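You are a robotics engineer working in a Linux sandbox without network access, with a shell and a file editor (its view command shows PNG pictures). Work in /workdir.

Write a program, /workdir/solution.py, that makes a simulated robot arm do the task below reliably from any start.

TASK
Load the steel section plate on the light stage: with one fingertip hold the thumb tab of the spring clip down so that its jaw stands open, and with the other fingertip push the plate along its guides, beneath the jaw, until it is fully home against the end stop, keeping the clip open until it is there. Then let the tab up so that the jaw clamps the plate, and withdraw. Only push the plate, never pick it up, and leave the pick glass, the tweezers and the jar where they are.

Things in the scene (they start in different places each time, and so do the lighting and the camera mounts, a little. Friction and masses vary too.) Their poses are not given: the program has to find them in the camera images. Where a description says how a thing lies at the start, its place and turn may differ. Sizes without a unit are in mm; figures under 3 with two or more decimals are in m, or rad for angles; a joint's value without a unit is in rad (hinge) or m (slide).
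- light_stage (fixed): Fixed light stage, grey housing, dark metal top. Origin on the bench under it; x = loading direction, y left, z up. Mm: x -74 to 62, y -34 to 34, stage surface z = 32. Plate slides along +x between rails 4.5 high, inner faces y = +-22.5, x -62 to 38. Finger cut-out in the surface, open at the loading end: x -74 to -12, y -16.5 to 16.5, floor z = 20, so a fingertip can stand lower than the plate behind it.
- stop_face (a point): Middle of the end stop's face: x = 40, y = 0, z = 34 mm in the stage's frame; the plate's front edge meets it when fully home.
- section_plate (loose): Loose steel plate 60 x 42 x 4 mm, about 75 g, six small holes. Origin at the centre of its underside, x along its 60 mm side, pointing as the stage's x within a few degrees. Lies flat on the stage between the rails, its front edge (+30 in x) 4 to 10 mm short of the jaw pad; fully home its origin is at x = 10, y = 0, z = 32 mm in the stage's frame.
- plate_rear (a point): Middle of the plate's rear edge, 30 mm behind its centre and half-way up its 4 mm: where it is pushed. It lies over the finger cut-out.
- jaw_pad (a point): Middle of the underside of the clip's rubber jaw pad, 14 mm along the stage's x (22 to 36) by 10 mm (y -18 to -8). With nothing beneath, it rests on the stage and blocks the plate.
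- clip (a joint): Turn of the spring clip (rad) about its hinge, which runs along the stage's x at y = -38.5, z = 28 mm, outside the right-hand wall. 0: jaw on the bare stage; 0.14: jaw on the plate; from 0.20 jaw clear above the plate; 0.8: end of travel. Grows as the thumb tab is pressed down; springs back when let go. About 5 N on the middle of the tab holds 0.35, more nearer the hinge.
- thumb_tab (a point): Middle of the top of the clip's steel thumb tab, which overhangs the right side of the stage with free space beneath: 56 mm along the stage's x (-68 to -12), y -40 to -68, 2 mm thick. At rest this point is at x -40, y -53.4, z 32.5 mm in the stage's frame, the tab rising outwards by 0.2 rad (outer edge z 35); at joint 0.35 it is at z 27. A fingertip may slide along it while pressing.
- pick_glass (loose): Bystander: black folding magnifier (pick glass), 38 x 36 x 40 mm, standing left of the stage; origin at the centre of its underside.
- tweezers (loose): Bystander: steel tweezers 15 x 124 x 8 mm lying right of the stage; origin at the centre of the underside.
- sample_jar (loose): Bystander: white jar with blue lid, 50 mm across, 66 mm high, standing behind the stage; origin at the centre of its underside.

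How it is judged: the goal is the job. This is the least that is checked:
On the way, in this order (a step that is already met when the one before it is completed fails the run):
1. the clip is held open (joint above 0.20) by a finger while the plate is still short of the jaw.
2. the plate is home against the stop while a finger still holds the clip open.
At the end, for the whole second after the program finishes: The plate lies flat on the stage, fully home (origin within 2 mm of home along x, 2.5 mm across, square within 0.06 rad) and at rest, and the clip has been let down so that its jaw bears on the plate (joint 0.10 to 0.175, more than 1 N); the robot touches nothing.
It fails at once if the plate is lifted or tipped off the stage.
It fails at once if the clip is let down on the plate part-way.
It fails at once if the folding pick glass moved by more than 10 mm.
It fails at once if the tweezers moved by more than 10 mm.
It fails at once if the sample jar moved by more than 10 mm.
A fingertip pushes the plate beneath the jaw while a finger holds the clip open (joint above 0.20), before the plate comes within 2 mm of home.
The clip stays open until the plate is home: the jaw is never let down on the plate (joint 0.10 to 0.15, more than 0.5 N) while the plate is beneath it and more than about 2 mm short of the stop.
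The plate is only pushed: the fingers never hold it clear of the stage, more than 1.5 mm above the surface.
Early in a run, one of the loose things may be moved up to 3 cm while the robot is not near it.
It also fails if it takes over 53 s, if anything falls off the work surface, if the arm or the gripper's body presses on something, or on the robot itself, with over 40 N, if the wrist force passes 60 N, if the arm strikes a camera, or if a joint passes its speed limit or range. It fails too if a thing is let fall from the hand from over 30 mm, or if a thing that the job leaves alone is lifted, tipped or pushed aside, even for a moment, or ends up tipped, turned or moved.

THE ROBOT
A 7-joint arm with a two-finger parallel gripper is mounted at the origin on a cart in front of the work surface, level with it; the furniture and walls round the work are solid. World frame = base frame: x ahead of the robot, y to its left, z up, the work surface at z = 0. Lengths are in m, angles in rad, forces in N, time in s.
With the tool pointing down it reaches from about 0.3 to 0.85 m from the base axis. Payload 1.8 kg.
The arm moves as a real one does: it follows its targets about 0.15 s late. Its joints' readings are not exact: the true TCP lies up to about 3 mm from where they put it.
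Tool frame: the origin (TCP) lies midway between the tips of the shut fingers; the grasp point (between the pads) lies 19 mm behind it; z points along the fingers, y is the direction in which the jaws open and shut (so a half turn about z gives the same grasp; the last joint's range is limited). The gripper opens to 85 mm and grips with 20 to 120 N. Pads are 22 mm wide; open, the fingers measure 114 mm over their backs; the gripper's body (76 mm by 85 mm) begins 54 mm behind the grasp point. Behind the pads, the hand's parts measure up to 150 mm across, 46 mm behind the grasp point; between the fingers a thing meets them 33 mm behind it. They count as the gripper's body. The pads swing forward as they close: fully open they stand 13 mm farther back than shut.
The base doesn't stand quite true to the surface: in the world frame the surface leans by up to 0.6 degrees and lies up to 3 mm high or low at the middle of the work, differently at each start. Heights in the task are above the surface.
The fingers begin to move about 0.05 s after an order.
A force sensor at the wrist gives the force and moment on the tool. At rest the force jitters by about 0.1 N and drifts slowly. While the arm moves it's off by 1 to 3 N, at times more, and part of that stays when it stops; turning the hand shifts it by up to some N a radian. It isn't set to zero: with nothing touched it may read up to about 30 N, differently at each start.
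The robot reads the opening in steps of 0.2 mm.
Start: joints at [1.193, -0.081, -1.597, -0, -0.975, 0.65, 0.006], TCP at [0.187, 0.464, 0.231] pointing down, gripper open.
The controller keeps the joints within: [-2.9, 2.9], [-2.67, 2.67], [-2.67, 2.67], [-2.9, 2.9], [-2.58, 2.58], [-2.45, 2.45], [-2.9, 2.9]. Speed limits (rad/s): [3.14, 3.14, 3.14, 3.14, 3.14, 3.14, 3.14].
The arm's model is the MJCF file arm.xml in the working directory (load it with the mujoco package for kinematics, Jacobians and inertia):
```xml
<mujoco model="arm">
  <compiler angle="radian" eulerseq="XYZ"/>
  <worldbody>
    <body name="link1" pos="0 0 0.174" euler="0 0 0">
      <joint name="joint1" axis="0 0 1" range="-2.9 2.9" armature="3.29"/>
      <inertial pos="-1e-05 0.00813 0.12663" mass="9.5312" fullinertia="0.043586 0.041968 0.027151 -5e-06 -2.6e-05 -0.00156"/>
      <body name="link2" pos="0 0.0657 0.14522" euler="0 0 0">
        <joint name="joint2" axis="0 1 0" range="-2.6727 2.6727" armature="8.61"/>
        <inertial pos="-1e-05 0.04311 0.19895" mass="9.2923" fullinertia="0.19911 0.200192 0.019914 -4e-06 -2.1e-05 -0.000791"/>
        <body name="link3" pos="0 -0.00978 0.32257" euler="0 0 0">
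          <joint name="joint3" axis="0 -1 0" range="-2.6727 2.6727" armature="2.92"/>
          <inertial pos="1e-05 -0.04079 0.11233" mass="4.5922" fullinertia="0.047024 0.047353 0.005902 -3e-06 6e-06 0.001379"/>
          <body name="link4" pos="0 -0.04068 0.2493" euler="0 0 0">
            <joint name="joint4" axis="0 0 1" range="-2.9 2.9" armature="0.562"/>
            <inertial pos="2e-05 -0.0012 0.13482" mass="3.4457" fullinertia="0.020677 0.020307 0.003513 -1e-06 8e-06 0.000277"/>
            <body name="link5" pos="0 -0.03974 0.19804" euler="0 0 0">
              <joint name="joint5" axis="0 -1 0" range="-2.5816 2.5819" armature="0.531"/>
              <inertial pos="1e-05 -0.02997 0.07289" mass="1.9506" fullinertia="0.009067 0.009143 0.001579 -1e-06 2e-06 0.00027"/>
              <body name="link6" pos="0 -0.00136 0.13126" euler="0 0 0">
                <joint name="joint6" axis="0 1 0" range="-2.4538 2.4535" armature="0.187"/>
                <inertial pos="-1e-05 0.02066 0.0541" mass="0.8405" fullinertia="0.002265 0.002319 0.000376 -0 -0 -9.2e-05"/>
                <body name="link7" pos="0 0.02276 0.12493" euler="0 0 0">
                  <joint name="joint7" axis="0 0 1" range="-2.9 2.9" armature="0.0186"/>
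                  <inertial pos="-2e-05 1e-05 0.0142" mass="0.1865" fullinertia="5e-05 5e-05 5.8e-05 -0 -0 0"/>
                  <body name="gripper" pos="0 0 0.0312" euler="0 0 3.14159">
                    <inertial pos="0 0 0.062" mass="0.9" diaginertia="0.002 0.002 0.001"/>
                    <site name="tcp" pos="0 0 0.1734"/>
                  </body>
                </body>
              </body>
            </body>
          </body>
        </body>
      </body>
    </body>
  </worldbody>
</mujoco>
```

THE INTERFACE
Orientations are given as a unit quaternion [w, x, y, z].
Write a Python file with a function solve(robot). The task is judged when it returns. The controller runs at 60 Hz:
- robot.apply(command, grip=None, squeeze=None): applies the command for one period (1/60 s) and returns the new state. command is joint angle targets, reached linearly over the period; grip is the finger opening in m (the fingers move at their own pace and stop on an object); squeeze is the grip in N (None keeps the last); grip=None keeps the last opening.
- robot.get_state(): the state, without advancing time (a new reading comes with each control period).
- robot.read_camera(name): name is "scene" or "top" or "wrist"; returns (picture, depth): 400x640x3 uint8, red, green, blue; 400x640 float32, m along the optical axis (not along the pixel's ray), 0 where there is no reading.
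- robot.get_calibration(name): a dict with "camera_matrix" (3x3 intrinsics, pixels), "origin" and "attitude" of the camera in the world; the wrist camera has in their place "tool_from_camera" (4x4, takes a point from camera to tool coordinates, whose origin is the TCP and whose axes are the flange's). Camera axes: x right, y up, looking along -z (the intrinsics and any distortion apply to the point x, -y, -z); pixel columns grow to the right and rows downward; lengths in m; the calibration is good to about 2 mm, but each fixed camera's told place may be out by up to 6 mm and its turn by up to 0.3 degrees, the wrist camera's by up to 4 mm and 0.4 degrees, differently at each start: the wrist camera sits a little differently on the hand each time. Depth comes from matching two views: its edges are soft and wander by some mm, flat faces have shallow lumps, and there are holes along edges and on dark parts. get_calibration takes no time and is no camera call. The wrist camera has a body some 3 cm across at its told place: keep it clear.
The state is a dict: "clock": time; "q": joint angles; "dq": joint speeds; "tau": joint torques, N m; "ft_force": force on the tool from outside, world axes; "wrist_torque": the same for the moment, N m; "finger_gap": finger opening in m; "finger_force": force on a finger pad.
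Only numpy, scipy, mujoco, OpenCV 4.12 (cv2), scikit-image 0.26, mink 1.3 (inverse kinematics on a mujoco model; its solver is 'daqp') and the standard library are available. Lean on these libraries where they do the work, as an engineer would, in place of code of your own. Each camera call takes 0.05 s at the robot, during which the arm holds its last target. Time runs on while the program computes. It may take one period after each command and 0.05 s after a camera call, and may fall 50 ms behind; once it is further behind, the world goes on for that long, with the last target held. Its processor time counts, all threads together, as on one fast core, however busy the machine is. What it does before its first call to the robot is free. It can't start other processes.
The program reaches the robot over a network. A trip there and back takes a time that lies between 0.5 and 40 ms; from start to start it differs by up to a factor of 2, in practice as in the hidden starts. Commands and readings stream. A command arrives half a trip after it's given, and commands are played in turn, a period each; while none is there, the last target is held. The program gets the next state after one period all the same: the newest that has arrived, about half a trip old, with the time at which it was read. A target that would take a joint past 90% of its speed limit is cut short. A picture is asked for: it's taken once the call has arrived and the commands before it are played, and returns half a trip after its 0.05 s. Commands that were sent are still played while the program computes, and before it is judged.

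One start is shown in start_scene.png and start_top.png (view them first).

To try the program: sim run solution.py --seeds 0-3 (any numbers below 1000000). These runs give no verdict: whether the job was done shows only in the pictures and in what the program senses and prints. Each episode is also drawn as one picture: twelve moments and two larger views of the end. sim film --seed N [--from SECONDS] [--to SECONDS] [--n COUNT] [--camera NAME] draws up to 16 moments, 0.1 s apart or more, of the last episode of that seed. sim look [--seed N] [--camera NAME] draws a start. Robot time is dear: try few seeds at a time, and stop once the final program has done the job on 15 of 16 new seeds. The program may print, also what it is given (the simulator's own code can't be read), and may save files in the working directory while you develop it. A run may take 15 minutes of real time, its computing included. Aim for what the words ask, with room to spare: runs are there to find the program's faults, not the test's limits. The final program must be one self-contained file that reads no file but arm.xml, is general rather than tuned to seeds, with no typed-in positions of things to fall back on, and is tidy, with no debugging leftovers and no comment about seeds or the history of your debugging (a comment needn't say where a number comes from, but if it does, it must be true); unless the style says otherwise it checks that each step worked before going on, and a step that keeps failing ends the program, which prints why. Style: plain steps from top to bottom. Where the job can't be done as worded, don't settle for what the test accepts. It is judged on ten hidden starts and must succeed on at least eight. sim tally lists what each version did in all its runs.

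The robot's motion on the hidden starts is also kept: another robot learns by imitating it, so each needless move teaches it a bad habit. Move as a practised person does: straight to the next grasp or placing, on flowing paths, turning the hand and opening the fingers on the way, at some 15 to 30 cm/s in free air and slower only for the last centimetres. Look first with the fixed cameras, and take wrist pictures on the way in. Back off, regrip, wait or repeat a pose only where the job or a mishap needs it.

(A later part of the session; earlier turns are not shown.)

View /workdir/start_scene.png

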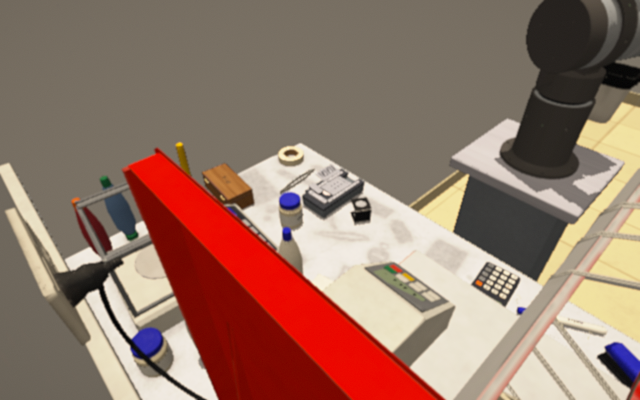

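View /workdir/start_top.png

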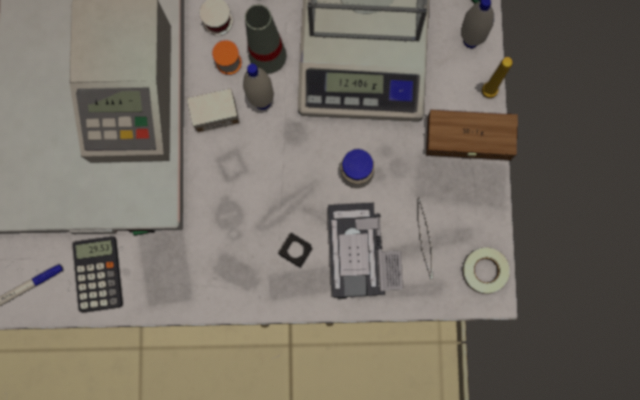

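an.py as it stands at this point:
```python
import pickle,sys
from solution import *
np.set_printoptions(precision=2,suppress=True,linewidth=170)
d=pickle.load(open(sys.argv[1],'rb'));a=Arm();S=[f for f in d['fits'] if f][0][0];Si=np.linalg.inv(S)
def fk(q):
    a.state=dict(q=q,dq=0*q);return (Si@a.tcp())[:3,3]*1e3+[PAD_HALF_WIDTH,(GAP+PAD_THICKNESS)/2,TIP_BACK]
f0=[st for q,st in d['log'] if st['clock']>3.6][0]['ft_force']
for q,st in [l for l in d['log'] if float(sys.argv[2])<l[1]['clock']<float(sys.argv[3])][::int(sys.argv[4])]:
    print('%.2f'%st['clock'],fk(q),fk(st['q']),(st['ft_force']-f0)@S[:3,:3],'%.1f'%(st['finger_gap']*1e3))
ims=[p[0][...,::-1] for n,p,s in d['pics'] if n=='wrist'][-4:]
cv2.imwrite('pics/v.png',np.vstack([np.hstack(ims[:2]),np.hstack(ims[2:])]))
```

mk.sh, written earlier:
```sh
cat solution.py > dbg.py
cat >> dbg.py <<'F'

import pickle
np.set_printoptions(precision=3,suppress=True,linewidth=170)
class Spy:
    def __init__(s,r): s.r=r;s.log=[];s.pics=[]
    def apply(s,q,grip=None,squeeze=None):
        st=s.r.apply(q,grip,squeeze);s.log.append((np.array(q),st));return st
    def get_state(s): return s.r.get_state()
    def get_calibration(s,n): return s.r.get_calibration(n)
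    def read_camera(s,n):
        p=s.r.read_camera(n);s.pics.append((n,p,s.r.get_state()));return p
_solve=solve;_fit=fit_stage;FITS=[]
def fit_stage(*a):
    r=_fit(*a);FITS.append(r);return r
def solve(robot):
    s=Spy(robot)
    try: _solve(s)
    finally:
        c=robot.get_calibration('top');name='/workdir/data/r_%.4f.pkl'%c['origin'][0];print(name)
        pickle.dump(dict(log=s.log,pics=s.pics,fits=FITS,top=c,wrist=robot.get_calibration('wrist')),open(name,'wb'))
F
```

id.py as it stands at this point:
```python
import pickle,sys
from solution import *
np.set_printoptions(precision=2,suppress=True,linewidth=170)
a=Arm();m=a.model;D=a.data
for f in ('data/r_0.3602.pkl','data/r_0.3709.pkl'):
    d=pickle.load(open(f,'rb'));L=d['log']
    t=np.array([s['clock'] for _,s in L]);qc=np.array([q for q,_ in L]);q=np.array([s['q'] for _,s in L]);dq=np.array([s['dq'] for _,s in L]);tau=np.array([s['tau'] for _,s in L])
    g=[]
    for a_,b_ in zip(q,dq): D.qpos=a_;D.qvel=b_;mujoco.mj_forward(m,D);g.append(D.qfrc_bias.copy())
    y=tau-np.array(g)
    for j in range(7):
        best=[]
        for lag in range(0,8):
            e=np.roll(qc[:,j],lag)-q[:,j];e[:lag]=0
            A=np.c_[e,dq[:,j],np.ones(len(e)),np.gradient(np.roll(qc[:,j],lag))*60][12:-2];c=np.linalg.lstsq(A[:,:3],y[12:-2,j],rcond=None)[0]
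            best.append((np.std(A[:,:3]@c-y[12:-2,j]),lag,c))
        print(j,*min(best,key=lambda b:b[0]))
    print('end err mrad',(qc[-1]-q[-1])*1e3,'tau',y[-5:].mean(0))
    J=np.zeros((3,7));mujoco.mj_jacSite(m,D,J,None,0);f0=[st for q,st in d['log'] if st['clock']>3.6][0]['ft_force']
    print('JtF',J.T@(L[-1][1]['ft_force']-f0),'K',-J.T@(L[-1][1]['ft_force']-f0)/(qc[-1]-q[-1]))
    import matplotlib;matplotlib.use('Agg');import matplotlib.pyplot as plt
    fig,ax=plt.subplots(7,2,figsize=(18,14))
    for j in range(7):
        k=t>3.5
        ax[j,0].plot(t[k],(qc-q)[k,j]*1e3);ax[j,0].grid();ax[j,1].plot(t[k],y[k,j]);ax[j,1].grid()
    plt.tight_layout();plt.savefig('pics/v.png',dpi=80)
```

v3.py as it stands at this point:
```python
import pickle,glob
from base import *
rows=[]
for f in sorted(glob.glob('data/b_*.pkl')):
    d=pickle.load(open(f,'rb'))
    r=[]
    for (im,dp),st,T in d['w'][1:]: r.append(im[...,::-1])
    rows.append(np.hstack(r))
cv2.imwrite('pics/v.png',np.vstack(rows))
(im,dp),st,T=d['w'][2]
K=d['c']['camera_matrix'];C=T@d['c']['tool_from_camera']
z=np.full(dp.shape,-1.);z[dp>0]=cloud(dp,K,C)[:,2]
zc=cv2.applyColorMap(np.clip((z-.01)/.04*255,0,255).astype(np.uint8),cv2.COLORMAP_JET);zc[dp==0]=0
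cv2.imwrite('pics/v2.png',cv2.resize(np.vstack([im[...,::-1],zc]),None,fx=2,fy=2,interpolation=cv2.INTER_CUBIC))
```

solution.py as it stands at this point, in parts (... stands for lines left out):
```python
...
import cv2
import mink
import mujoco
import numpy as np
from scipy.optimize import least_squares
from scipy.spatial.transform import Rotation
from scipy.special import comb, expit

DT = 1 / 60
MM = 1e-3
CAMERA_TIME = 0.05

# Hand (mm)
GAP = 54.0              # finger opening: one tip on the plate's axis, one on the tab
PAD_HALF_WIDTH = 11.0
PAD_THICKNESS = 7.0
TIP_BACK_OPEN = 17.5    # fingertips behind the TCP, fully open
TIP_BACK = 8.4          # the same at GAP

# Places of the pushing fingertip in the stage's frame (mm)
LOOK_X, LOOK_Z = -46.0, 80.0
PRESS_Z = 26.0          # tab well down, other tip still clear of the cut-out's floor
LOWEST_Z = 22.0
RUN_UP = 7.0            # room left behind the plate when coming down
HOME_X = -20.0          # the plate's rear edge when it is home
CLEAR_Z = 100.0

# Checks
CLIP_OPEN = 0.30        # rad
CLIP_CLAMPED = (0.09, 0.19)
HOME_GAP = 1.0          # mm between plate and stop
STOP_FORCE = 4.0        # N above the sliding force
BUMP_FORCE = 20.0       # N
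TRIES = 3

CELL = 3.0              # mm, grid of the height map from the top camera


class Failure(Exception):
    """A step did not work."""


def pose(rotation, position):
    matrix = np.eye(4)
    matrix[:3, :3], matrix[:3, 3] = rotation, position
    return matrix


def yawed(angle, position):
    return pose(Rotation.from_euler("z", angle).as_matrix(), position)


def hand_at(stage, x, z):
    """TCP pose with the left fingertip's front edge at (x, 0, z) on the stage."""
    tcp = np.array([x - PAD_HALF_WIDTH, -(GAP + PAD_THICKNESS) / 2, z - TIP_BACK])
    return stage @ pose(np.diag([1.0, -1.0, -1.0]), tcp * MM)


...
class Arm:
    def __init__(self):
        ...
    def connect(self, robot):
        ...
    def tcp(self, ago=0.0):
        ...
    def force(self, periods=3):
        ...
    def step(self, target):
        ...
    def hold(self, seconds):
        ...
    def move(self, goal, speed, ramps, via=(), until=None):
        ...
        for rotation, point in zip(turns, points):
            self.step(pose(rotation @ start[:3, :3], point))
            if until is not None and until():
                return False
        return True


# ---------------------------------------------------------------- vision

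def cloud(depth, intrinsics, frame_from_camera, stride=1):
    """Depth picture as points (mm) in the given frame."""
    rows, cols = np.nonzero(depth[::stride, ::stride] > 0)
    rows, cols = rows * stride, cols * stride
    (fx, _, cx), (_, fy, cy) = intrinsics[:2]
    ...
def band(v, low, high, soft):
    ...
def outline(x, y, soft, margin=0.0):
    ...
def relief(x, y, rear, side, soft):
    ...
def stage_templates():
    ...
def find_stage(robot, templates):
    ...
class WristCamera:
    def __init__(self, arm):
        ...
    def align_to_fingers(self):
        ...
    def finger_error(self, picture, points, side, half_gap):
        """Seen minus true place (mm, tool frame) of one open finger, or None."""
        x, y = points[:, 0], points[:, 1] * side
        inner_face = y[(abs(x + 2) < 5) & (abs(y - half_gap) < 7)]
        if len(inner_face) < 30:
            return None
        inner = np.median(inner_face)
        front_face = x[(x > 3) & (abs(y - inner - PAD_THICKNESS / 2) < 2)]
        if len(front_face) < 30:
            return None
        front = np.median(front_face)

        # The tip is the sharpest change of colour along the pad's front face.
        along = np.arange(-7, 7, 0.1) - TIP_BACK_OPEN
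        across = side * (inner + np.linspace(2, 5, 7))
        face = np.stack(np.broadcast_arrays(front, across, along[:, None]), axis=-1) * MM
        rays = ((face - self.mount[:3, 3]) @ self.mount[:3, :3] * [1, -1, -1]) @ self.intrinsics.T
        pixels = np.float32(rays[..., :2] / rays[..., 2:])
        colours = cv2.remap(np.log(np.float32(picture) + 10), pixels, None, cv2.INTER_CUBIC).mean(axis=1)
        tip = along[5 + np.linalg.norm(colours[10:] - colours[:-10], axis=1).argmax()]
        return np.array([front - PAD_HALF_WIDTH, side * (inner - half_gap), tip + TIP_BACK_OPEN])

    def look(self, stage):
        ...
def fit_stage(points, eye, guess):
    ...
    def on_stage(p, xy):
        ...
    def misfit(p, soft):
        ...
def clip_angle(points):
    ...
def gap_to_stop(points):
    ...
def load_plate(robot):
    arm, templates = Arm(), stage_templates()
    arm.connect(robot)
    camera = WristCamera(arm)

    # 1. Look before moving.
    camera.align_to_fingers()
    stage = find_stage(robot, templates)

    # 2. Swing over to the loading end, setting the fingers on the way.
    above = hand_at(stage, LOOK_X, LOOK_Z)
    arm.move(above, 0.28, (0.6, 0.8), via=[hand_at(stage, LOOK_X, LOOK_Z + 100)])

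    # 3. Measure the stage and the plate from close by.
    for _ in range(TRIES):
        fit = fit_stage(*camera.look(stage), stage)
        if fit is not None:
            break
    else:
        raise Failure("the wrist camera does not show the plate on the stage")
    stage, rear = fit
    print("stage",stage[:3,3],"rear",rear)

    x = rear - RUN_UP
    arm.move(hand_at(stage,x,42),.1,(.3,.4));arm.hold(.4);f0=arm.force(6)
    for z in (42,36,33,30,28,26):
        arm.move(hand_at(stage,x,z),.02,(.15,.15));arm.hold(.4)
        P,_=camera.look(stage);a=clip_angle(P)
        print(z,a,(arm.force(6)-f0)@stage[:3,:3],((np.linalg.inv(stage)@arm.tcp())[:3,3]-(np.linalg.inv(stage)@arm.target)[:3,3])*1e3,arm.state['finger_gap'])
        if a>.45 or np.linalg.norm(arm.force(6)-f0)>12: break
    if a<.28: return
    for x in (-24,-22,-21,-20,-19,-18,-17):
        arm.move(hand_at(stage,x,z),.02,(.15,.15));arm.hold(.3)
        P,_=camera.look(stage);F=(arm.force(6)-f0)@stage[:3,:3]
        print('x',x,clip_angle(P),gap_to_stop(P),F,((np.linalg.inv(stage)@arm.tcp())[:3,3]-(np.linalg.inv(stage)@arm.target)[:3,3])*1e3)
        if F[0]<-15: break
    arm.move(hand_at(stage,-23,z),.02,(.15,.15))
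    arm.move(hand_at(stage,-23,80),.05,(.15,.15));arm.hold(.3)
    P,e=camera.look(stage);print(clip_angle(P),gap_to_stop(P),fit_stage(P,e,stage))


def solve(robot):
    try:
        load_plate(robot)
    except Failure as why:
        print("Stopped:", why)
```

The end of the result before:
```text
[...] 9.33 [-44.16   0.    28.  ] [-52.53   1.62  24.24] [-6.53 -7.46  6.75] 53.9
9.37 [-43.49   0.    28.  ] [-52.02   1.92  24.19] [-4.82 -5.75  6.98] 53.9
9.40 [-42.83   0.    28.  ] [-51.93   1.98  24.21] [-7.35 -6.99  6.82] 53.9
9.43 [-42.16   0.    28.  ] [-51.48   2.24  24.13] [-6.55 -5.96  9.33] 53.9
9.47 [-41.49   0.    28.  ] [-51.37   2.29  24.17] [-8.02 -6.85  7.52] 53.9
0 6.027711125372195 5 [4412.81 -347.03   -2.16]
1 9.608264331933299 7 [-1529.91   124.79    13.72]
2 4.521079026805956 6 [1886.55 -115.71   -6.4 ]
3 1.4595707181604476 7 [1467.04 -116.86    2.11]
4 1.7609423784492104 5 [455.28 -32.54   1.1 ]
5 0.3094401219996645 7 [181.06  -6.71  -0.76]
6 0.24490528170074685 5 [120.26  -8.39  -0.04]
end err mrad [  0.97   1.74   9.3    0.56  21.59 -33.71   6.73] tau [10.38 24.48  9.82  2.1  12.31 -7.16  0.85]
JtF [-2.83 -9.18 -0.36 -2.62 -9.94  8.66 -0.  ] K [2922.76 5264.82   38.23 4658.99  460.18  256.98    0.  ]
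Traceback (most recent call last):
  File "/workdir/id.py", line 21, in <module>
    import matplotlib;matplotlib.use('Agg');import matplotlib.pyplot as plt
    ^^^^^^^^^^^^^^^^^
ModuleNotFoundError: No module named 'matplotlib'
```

```bash
cd /workdir; cat > pl.py <<'E'
import cv2,numpy as np
def plot(t,panels,path,w=900,h=190,cols=2):
    ims=[]
    for name,ys in panels:
        I=np.full((h,w,3),255,np.uint8);lo=min(np.min(y) for y in ys);hi=max(np.max(y) for y in ys)+1e-9
        Y=lambda y:(h-8-(y-lo)/(hi-lo)*(h-16));X=lambda t_:(t_-t[0])/(t[-1]-t[0])*(w-1)
        for s in np.arange(np.ceil(t[0]),t[-1]): cv2.line(I,(int(X(s)),0),(int(X(s)),h),(220,220,220));cv2.putText(I,'%d'%s,(int(X(s)),h-3),0,.4,(90,90,90))
        if lo<0<hi: cv2.line(I,(0,int(Y(0))),(w,int(Y(0))),(180,180,180))
        for y,c in zip(ys,[(255,0,0),(0,0,255),(0,150,0),(0,0,0)]): cv2.polylines(I,[np.int32(np.c_[X(t),Y(y)])],False,c,1,cv2.LINE_AA)
        cv2.putText(I,'%s  %.2f..%.2f'%(name,lo,hi),(5,14),0,.5,(0,0,0));cv2.rectangle(I,(0,0),(w-1,h-1),(0,0,0));ims.append(I)
    cv2.imwrite(path,np.vstack([np.hstack(ims[i:i+cols]) for i in range(0,len(ims),cols)]))
E
cat > id.py <<'E'
import pickle,sys
from solution import *
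from pl import plot
a=Arm();m=a.model;D=a.data
d=pickle.load(open(sys.argv[1],'rb'));L=d['log']
t=np.array([s['clock'] for _,s in L]);qc=np.array([q for q,_ in L]);q=np.array([s['q'] for _,s in L]);dq=np.array([s['dq'] for _,s in L]);tau=np.array([s['tau'] for _,s in L])
g=[]
for a_,b_ in zip(q,dq): D.qpos=a_;D.qvel=b_;mujoco.mj_forward(m,D);g.append(D.qfrc_bias.copy())
y=tau-np.array(g);k=(t>float(sys.argv[2]))&(t<float(sys.argv[3]));P=[]
for j in range(7): P+=[('q%d'%(j+1),[(qc[k,j]-qc[k,j][0])*1e3,(q[k,j]-qc[k,j][0])*1e3]),('e mrad',[(qc-q)[k,j]*1e3]),('tau',[y[k,j]])]
plot(t[k],P,'pics/v.png',w=650,cols=3)
E
python id.py data/r_0.3602.pkl 3.6 9.6
```

View /workdir/pics/v.png

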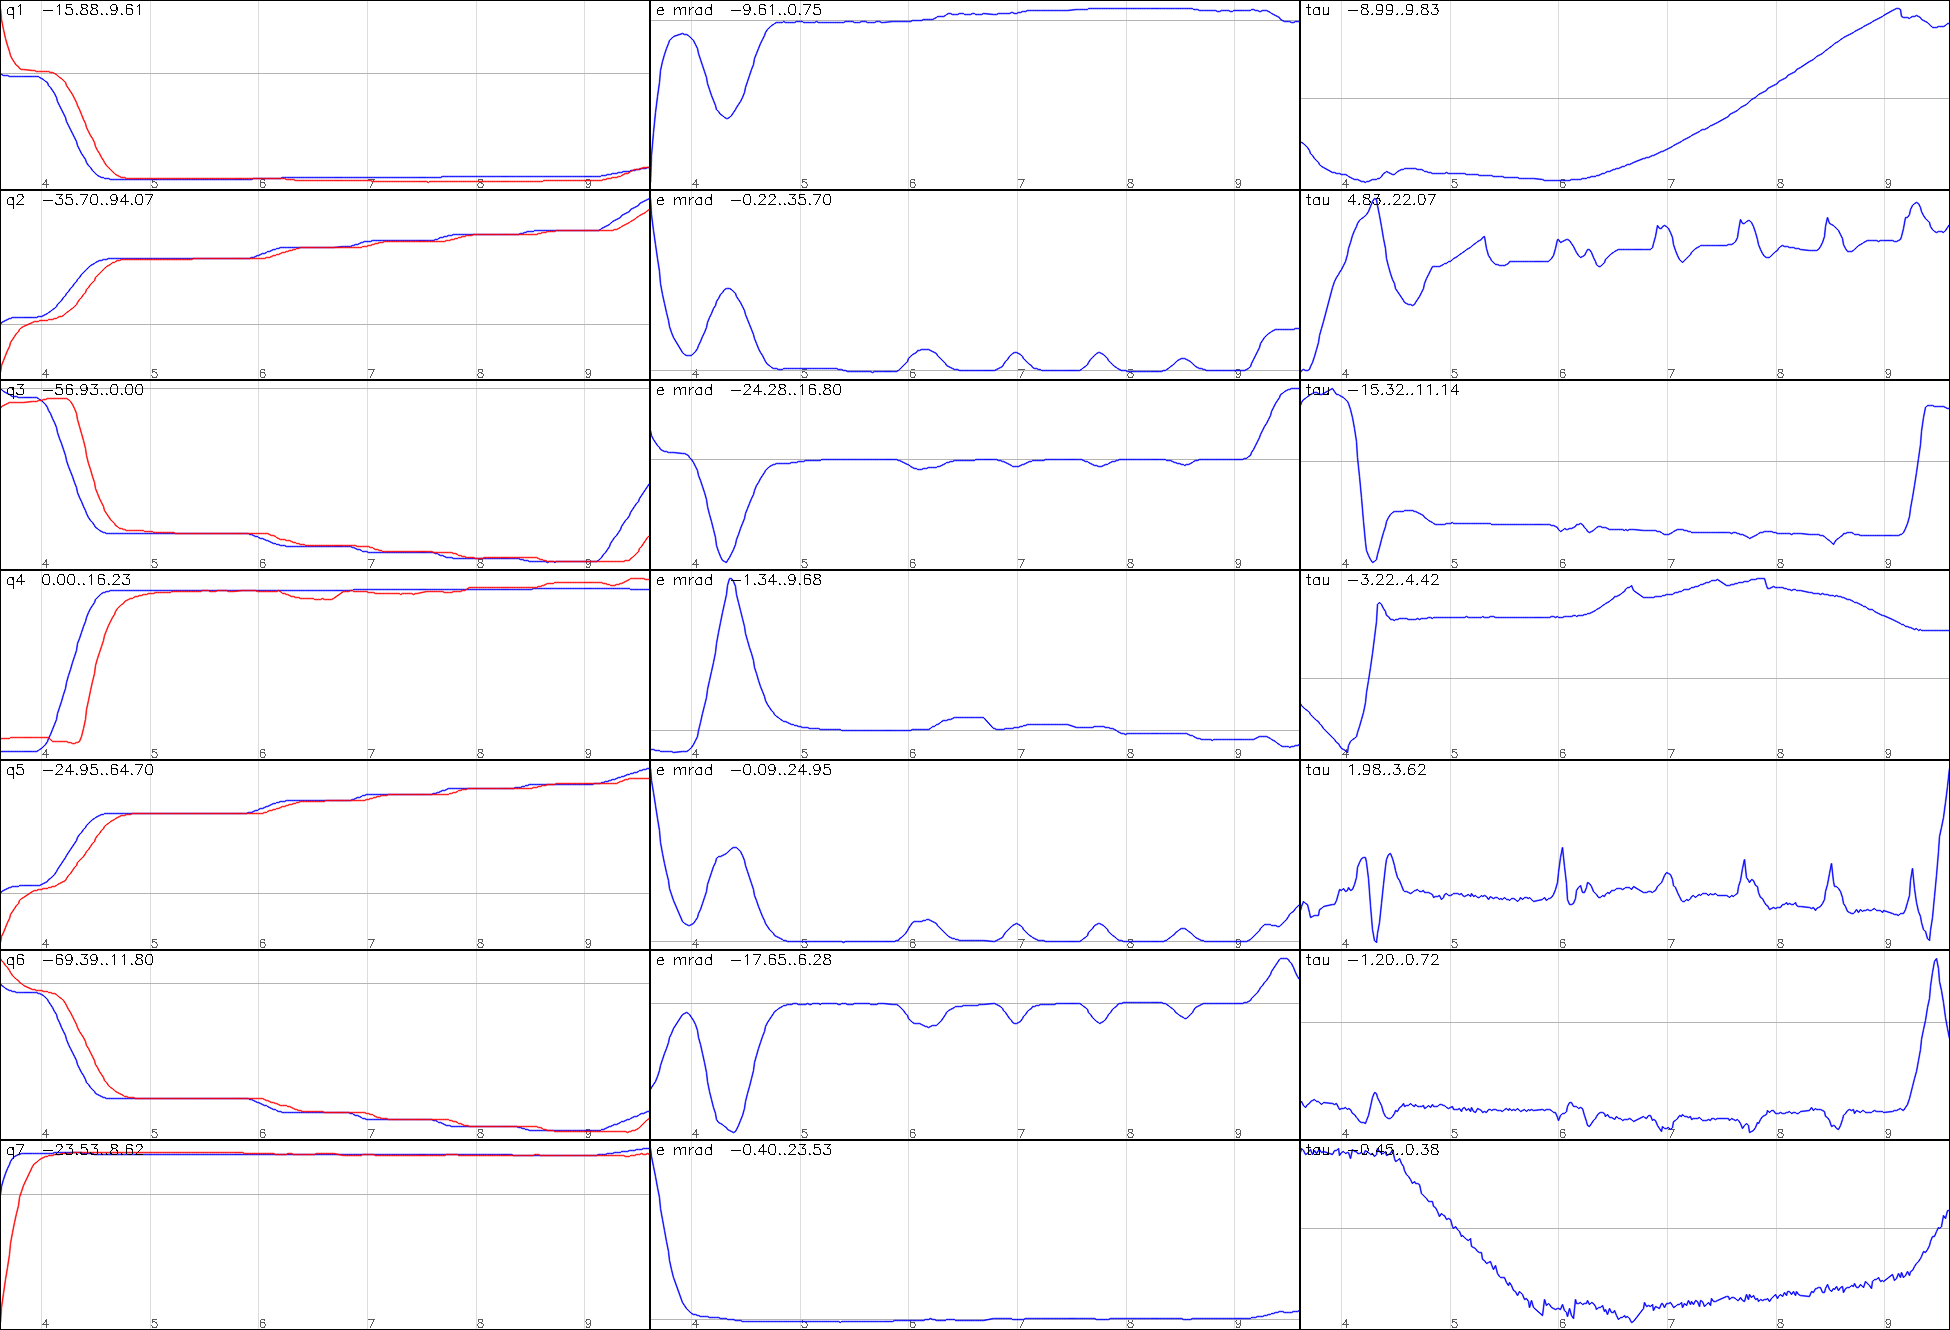

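```bash
cd /workdir; cat > id2.py <<'E'
import pickle,sys
from solution import *
from pl import plot
from scipy.signal import lfilter
np.set_printoptions(precision=3,suppress=True,linewidth=170)
a=Arm();m=a.model;D=a.data
for f in sys.argv[1:]:
    d=pickle.load(open(f,'rb'));L=d['log']
    t=np.array([s['clock'] for _,s in L]);qc=np.array([q for q,_ in L]);q=np.array([s['q'] for _,s in L]);dq=np.array([s['dq'] for _,s in L]);tau=np.array([s['tau'] for _,s in L])
    g=[]
    for a_,b_ in zip(q,dq): D.qpos=a_;D.qvel=b_;mujoco.mj_forward(m,D);g.append(D.qfrc_bias.copy())
    y=tau-np.array(g);h=1/600;T=np.arange(t[0]-1,t[-1],h);P=[]
    for j in range(7):
        def sim(p):
            dl,tf,kp,kd,ki,cap,lim,i0=p
            c=np.interp(T-dl,t,qc[:,j]);al=1-np.exp(-h/tf);c=c[0]+lfilter([al],[1,al-1],c-c[0]);e=np.interp(t,T,c)-q[:,j];v=np.interp(t,T,np.gradient(c,h))
            I=np.zeros(len(t));s=i0;dt=np.diff(t,prepend=t[0])
            for k in range(len(t)):
                s=min(lim,max(-lim,s+ki*dt[k]*e[k]));I[k]=s
            return kp*e+kd*(cap*v-dq[:,j]),I,e
        kp=[3000,5000,2000,1500,450,200,100][j];k=t<9.35
        best=None
        for dl in(.03,.08):
            r=least_squares(lambda p:(sum(sim(p)[:2])-y[:,j])[k],[dl,.05,kp,kp*.07,kp*3,.3,abs(y[:,j]).max(),0],x_scale=[.01,.01,kp,kp*.1,kp,1,5,5],bounds=([0,.002,0,0,0,-1,0,-30],[.2,.2,1e5,1e4,1e6,2,100,30]),max_nfev=40,loss='soft_l1')
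            if best is None or r.cost<best.cost: best=r
        print(j+1,best.x,np.std(best.fun));pd,I,e=sim(best.x)
        P+=[('e',[np.clip(e*1e3,-15,15)]),('tau',[y[:,j],pd+I]),('I',[y[:,j]-pd,I])]
    plot(t,P,'pics/v.png',w=650,cols=3)
E
python id2.py data/r_0.3709.pkl data/r_0.3602.pkl
```

View /workdir/pics/v.png

```text
1 [    0.053     0.04   1249.576   133.117 10500.369     0.432     8.601    -0.964] 0.7109873281251673
2 [    0.068     0.016    64.975   139.524 28808.363     0.98     17.5       8.988] 1.6212959300948726
3 [    0.018     0.002     0.017    23.385 13409.602     1.106    10.463    10.605] 1.0746454385034565
4 [   0.11     0.003    0.      41.398 4715.355    2.       2.998    0.933] 0.6108628288700012
5 [   0.029    0.094   39.078   21.996 6431.933    0.948    2.567   -0.627] 0.1897491241738746
6 [   0.035    0.077   79.716    6.922 2243.388    0.458    0.941   -0.126] 0.07378859755495853
7 [  0.042   0.095 305.74    3.238 664.791  -1.      0.388  -0.017] 0.04418324908004298
1 [    0.007     0.109   758.864    44.487 10641.289     0.24      8.41     -0.992] 0.4067594120116874
2 [    0.068     0.019     0.146   122.936 24300.483     1.031    17.071     7.221] 1.6348604491712164
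3 [    0.035     0.009    24.795    27.883 16932.767     0.979    10.38     10.357] 0.9598810311923979
4 [   0.002    0.002    0.      20.505 1673.196    2.       3.101    0.559] 0.6858961074265755
5 [   0.       0.076   10.817    7.988 5198.528    1.021    2.474   -0.489] 0.12969981409452086
6 [   0.       0.002    0.       1.123 2154.594    0.696    0.997    0.133] 0.09948723744852593
7 [   0.031    0.002    0.       0.15  1507.223    0.646    0.387   -0.014] 0.025659068182611627
```

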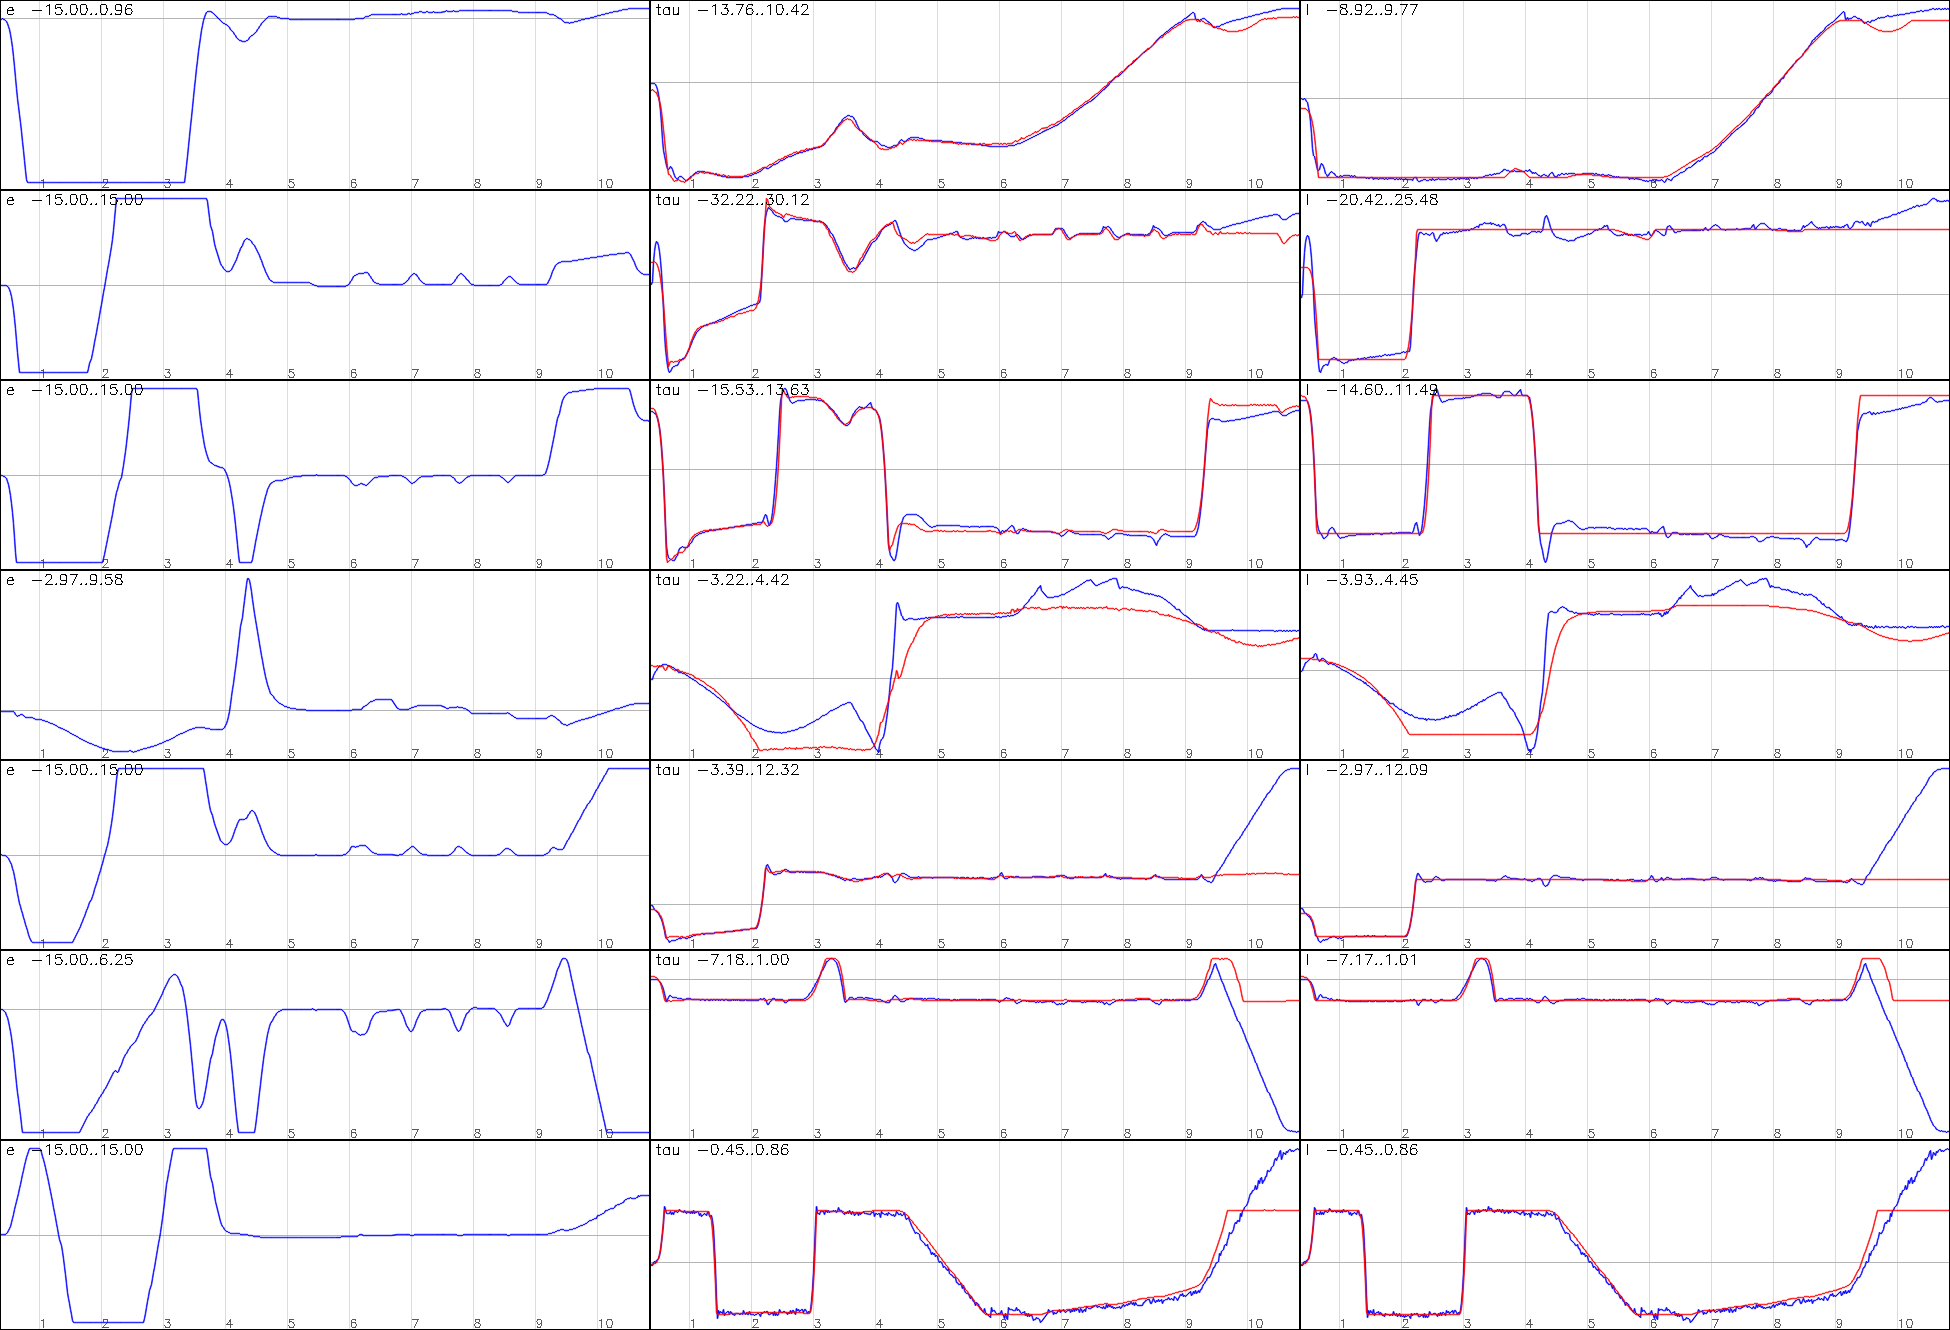

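```bash
cd /workdir; python - <<'E'
s=open('solution.py').read()
a=s.index('# Hand (mm)');b=s.index('CELL = 3.0')
s=s[:a]+'''# Hand (mm)
GAP = 54.0              # finger opening: one tip on the plate's axis, one on the tab
PAD_HALF_WIDTH = 11.0
PAD_THICKNESS = 7.0
TIP_BACK = 4.1          # fingertips behind the TCP at that opening
SEEN_TIP_BACK = 17.5    # visible ends of the fully open pads behind the TCP
ROLL = 0.05             # rad; puts the tip on the tab 3 mm lower than the pushing tip

# Places of the pushing fingertip in the stage's frame (mm)
LOOK_X, LOOK_Z = -56.0, 78.0
TOUCH_Z = 41.0          # just before the other tip meets the tab
PRESS_Z = 27.5          # tab well down, pushing tip well above the cut-out's floor
RELEASED_Z = 37.0       # the jaw is down on the plate
CLEAR_Z = 100.0
RUN_UP = 6.0            # room left behind the plate when coming down
REARMOST_X = -62.0      # farther back, the other tip would miss the tab
HOME_X = -20.0          # the plate's rear edge when it is home

# Checks
CLIP_OPEN = 0.28        # rad
CLIP_CLAMPED = (0.08, 0.20)
HOME_GAP = 1.0          # mm between plate and stop
STOP_FORCE = 3.0        # N above the force of sliding
BUMP_FORCE = 16.0       # N
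TRIES = 3

'''+s[b:]
s=s.replace('TIP_BACK_OPEN','SEEN_TIP_BACK')
a=s.index('def hand_at');b=s.index('# ---------------------------------------------------------------- vision')
s=s[:a]+'''HAND_ATTITUDE = Rotation.from_euler("x", np.pi + ROLL).as_matrix()
PUSH_TIP = np.array([PAD_HALF_WIDTH, -(GAP + PAD_THICKNESS) / 2, -TIP_BACK])    # tool frame


def hand_at(stage, x, z):
    """TCP pose with the pushing fingertip's front edge at (x, 0, z) on the stage."""
    return stage @ pose(HAND_ATTITUDE, (np.array([x, 0, z]) - HAND_ATTITUDE @ PUSH_TIP) * MM)


def tip_on(stage, hand):
    """Where a TCP pose puts the pushing fingertip's front edge on the stage."""
    return (np.linalg.inv(stage) @ hand @ np.r_[PUSH_TIP * MM, 1])[:3] / MM


# ---------------------------------------------------------------- motion

class Arm:
    def __init__(self):
        self.model = mujoco.MjModel.from_xml_path("arm.xml")
        self.data = mujoco.MjData(self.model)
        self.config = mink.Configuration(self.model)
        self.reach = mink.FrameTask("tcp", "site", position_cost=1.0, orientation_cost=0.5)
        self.constraints = None
        self.speed = 0.0

    def connect(self, robot):
        self.robot = robot
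        self.state = robot.get_state()
        self.config.update(self.state["q"])
        self.target = self.tcp()
        self.forces = [self.state["ft_force"]]

    def hold_elbow(self):
        """Leave joint 3 out from here on: it sticks when it reverses, and the hand dips."""
        self.constraints = [mink.DofFreezingTask(self.model, [2])]

    def tcp(self, ago=0.0):
        """Measured TCP pose, `ago` seconds before the latest reading."""
        self.data.qpos[:] = self.state["q"] - ago * self.state["dq"]
        mujoco.mj_kinematics(self.model, self.data)
        return pose(self.data.site_xmat[0].reshape(3, 3), self.data.site_xpos[0])

    def force(self, periods=4):
        return np.mean(self.forces[-periods:], axis=0)

    def step(self, target):
        """Command a TCP pose for one period."""
        self.reach.set_target(mink.SE3.from_matrix(target))
        for _ in range(2):
            rates = mink.solve_ik(self.config, [self.reach], DT, "daqp", damping=1e-6,
                                  constraints=self.constraints)
            self.config.integrate_inplace(rates, DT)
        self.target = target
        self.state = self.robot.apply(self.config.q, grip=GAP * MM)
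        self.forces.append(self.state["ft_force"])

    def hold(self, seconds):
        self.speed = 0.0
        for _ in range(round(seconds / DT)):
            self.step(self.target)

    def move(self, goal, speed, end_speed=0.0, via=(), until=None, accel=0.45):
        """Follow a Bezier curve to `goal`, drawn towards the poses in `via`.

        The move takes up the speed at which the last one ended.
        Returns False if `until` cut it short.
        """
        start = self.target
        knots = np.array([p[:3, 3] for p in (start, *via, goal)])
        order = len(knots) - 1
        k, u = np.arange(order + 1), np.linspace(0, 1, 400)[:, None]
        curve = (comb(order, k) * u ** k * (1 - u) ** (order - k)) @ knots
        arc = np.r_[0, np.cumsum(np.linalg.norm(np.diff(curve, axis=0), axis=1))]
        if arc[-1] < 0.01 * MM:
            return True

        pace = np.sqrt(np.minimum(self.speed ** 2 + 2 * accel * arc,
                                  end_speed ** 2 + 2 * accel * (arc[-1] - arc))).clip(max=speed)
        times = np.r_[0, np.cumsum(2 * np.diff(arc) / (pace[1:] + pace[:-1]))]
        ticks = np.linspace(0, times[-1], int(np.ceil(times[-1] / DT)) + 1)[1:]
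        points = np.column_stack([np.interp(ticks, times, c) for c in curve.T])
        shares = np.interp(ticks, times, arc / arc[-1])
        turn = Rotation.from_matrix(goal[:3, :3] @ start[:3, :3].T).as_rotvec()
        turns = Rotation.from_rotvec(shares[:, None] * turn).as_matrix()

        for rotation, point in zip(turns, points):
            self.step(pose(rotation @ start[:3, :3], point))
            if until is not None and until():
                self.speed = 0.0
                return False
        self.speed = pace[-1]
        return True


'''+s[b:]
a=s.index('    # 2. Swing');b=s.index('def solve(robot)')
s=s[:a]+'''    # 2. Swing over to the loading end, setting the fingers on the way.
    arm.move(hand_at(stage, LOOK_X, LOOK_Z), 0.28, accel=0.35,
             via=[hand_at(stage, LOOK_X - 30, LOOK_Z + 90)])
    arm.hold_elbow()
    arm.hold(0.1)

    # 3. Measure the stage and the plate from close by.
    for _ in range(TRIES):
        fit = fit_stage(*camera.look(stage), stage)
        if fit is not None:
            break
    else:
        raise Failure("the wrist camera does not show the plate on the stage")
    stage, rear = fit
    if not REARMOST_X + 3 < rear < HOME_X:
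        raise Failure(f"the plate's rear edge is out of reach, at x = {rear:.0f} mm")
    x, z = max(rear - RUN_UP, REARMOST_X), PRESS_Z
    unloaded = arm.force()

    def load():
        return (arm.force() - unloaded) @ stage[:3, :3]

    def bumped():
        return np.linalg.norm(load()) > BUMP_FORCE

    def tip_x():
        return tip_on(stage, arm.tcp())[0]

    # 4. Come down behind the plate and press the tab until the jaw is seen open.
    if not arm.move(hand_at(stage, x, TOUCH_Z), 0.15, end_speed=0.03, until=bumped,
                    via=[hand_at(stage, x, TOUCH_Z + 20)]):
        raise Failure("a finger met something above the stage")
    for _ in range(TRIES):
        if not arm.move(hand_at(stage, x, z), 0.03, until=bumped):
            raise Failure("a finger met something hard while pressing the tab")
        arm.hold(0.1)
        angle = clip_angle(camera.look(stage)[0])
        print('press',angle,load(),tip_on(stage,arm.tcp()))
        if angle > CLIP_OPEN:
            break
        z -= 2.0
    else:
        raise Failure(f"the clip does not open (it is at {angle:.2f} rad)")

    # 5. Push the plate to the stop. The wrist gives about 1 mm per N, so the
    #    target runs ahead of the fingertip and the force ends the push.
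    beyond = hand_at(stage, HOME_X + 18, z)
    arm.move(beyond, 0.025, until=lambda: tip_x() > HOME_X - 5 or bumped())
    resistance = -(arm.force(15) - unloaded) @ stage[:3, 0]
    for _ in range(TRIES):
        resistance += STOP_FORCE
        arm.move(beyond, 0.012, until=lambda: -load()[0] > resistance or bumped())
        points, _ = camera.look(stage)
        gap, angle = gap_to_stop(points), clip_angle(points)
        print('push',gap,angle,resistance,load(),tip_on(stage,arm.tcp()))
        if gap < HOME_GAP and abs(tip_x() - HOME_X) < 4:
            break
    else:
        raise Failure(f"the plate is stuck {gap:.1f} mm short of the stop; the clip is still held")
    if angle < 0.2:
        raise Failure("the clip closed during the push")

    # 6. Ease off the plate, so the rising finger cannot lift it, let the tab up, withdraw.
    x = tip_x() - 7
    arm.move(hand_at(stage, x, z), 0.05, end_speed=0.025)
    arm.move(hand_at(stage, x - 3, RELEASED_Z), 0.025, end_speed=0.025, via=[hand_at(stage, x - 3, z)])
    arm.move(hand_at(stage, x - 3, CLEAR_Z), 0.18)
    arm.hold(0.2)

    # 7. Check the result.
    points, _ = camera.look(stage)
    gap, angle = gap_to_stop(points), clip_angle(points)
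    if gap > HOME_GAP or not CLIP_CLAMPED[0] < angle < CLIP_CLAMPED[1]:
        raise Failure(f"the plate is not clamped at home (gap {gap:.1f} mm, clip {angle:.2f} rad)")
    print(f"Plate clamped at home (gap {gap:.1f} mm, clip {angle:.2f} rad).")


'''+s[b:]
open('solution.py','w').write(s)
E
cat > an.py <<'E'
import pickle,sys
from solution import *
from pl import plot
P=[];a=Arm();ims=[]
for f in sys.argv[1:]:
    d=pickle.load(open('data/r_%s.pkl'%f,'rb'));S=[f for f in d['fits'] if f][0][0]
    def fk(q):
        a.state=dict(q=q,dq=0*q);return tip_on(S,a.tcp())
    t0=[s['clock'] for n,p,s in d['pics'] if n=='wrist'][1]-.1
    L=[l for l in d['log'] if l[1]['clock']>t0];t=np.array([s['clock'] for q,s in L])
    c=np.array([fk(q) for q,s in L]);m=np.array([fk(s['q']) for q,s in L]);F=np.array([s['ft_force']-L[0][1]['ft_force'] for q,s in L])@S[:3,:3]
    T=np.linspace(4,9,300);I=lambda y:np.interp(T,t,y)
    P+=[(f+' x',[I(c[:,0]),I(m[:,0])]),('y',[I(c[:,1]),I(m[:,1])]),('z',[I(c[:,2]).clip(max=45),I(m[:,2]).clip(max=45)]),('F',[I(x) for x in F.T])]
    ims.append(np.hstack([p[0][...,::-1] for n,p,s in d['pics'] if n=='wrist'][-3:]))
plot(T,P,'pics/v.png',w=490,h=300,cols=4);cv2.imwrite('pics/v2.png',np.vstack(ims))
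E
sh mk.sh; sim run dbg.py --seeds 0-1; python an.py 0.3602 0.3709
```

View /workdir/pics/v.png

View /workdir/pics/v2.png

```text
seed 0: ran (9.98 s, 0.21 s of it while the program computed)
  peaks (forces smoothed over 0.04 s; joint_speed as a share of its limit): {'wrist_N': 14.11, 'joint_speed': 0.28}
  printed:
    press 0.383311640238768 [ 0.837 -3.694  4.534] [-46.904  -0.937  28.801]
    push 0.0 0.4767224120559582 7.485100618874442 [-7.714 -1.865  7.717] [-19.769   0.312  27.437]
    Plate clamped at home (gap 0.0 mm, clip 0.14 rad).
    /workdir/data/r_0.3602.pkl
seed 1: ran (9.84 s, 0.21 s of it while the program computed)
  peaks (forces smoothed over 0.04 s; joint_speed as a share of its limit): {'wrist_N': 14.4, 'joint_speed': 0.26}
  printed:
    press 0.3587240513224547 [-3.22  -0.801  4.985] [-51.429  -0.886  28.352]
    push 0.0 0.4599263372030609 7.987473765130798 [-8.099 -3.076  6.517] [-19.593   0.089  27.579]
    Plate clamped at home (gap 0.0 mm, clip 0.15 rad).
    /workdir/data/r_0.3709.pkl
seed 0 drawn, picture: /workdir/pics/film_12_0.png
seed 1 drawn, picture: /workdir/pics/film_12_1.png
2 run
```

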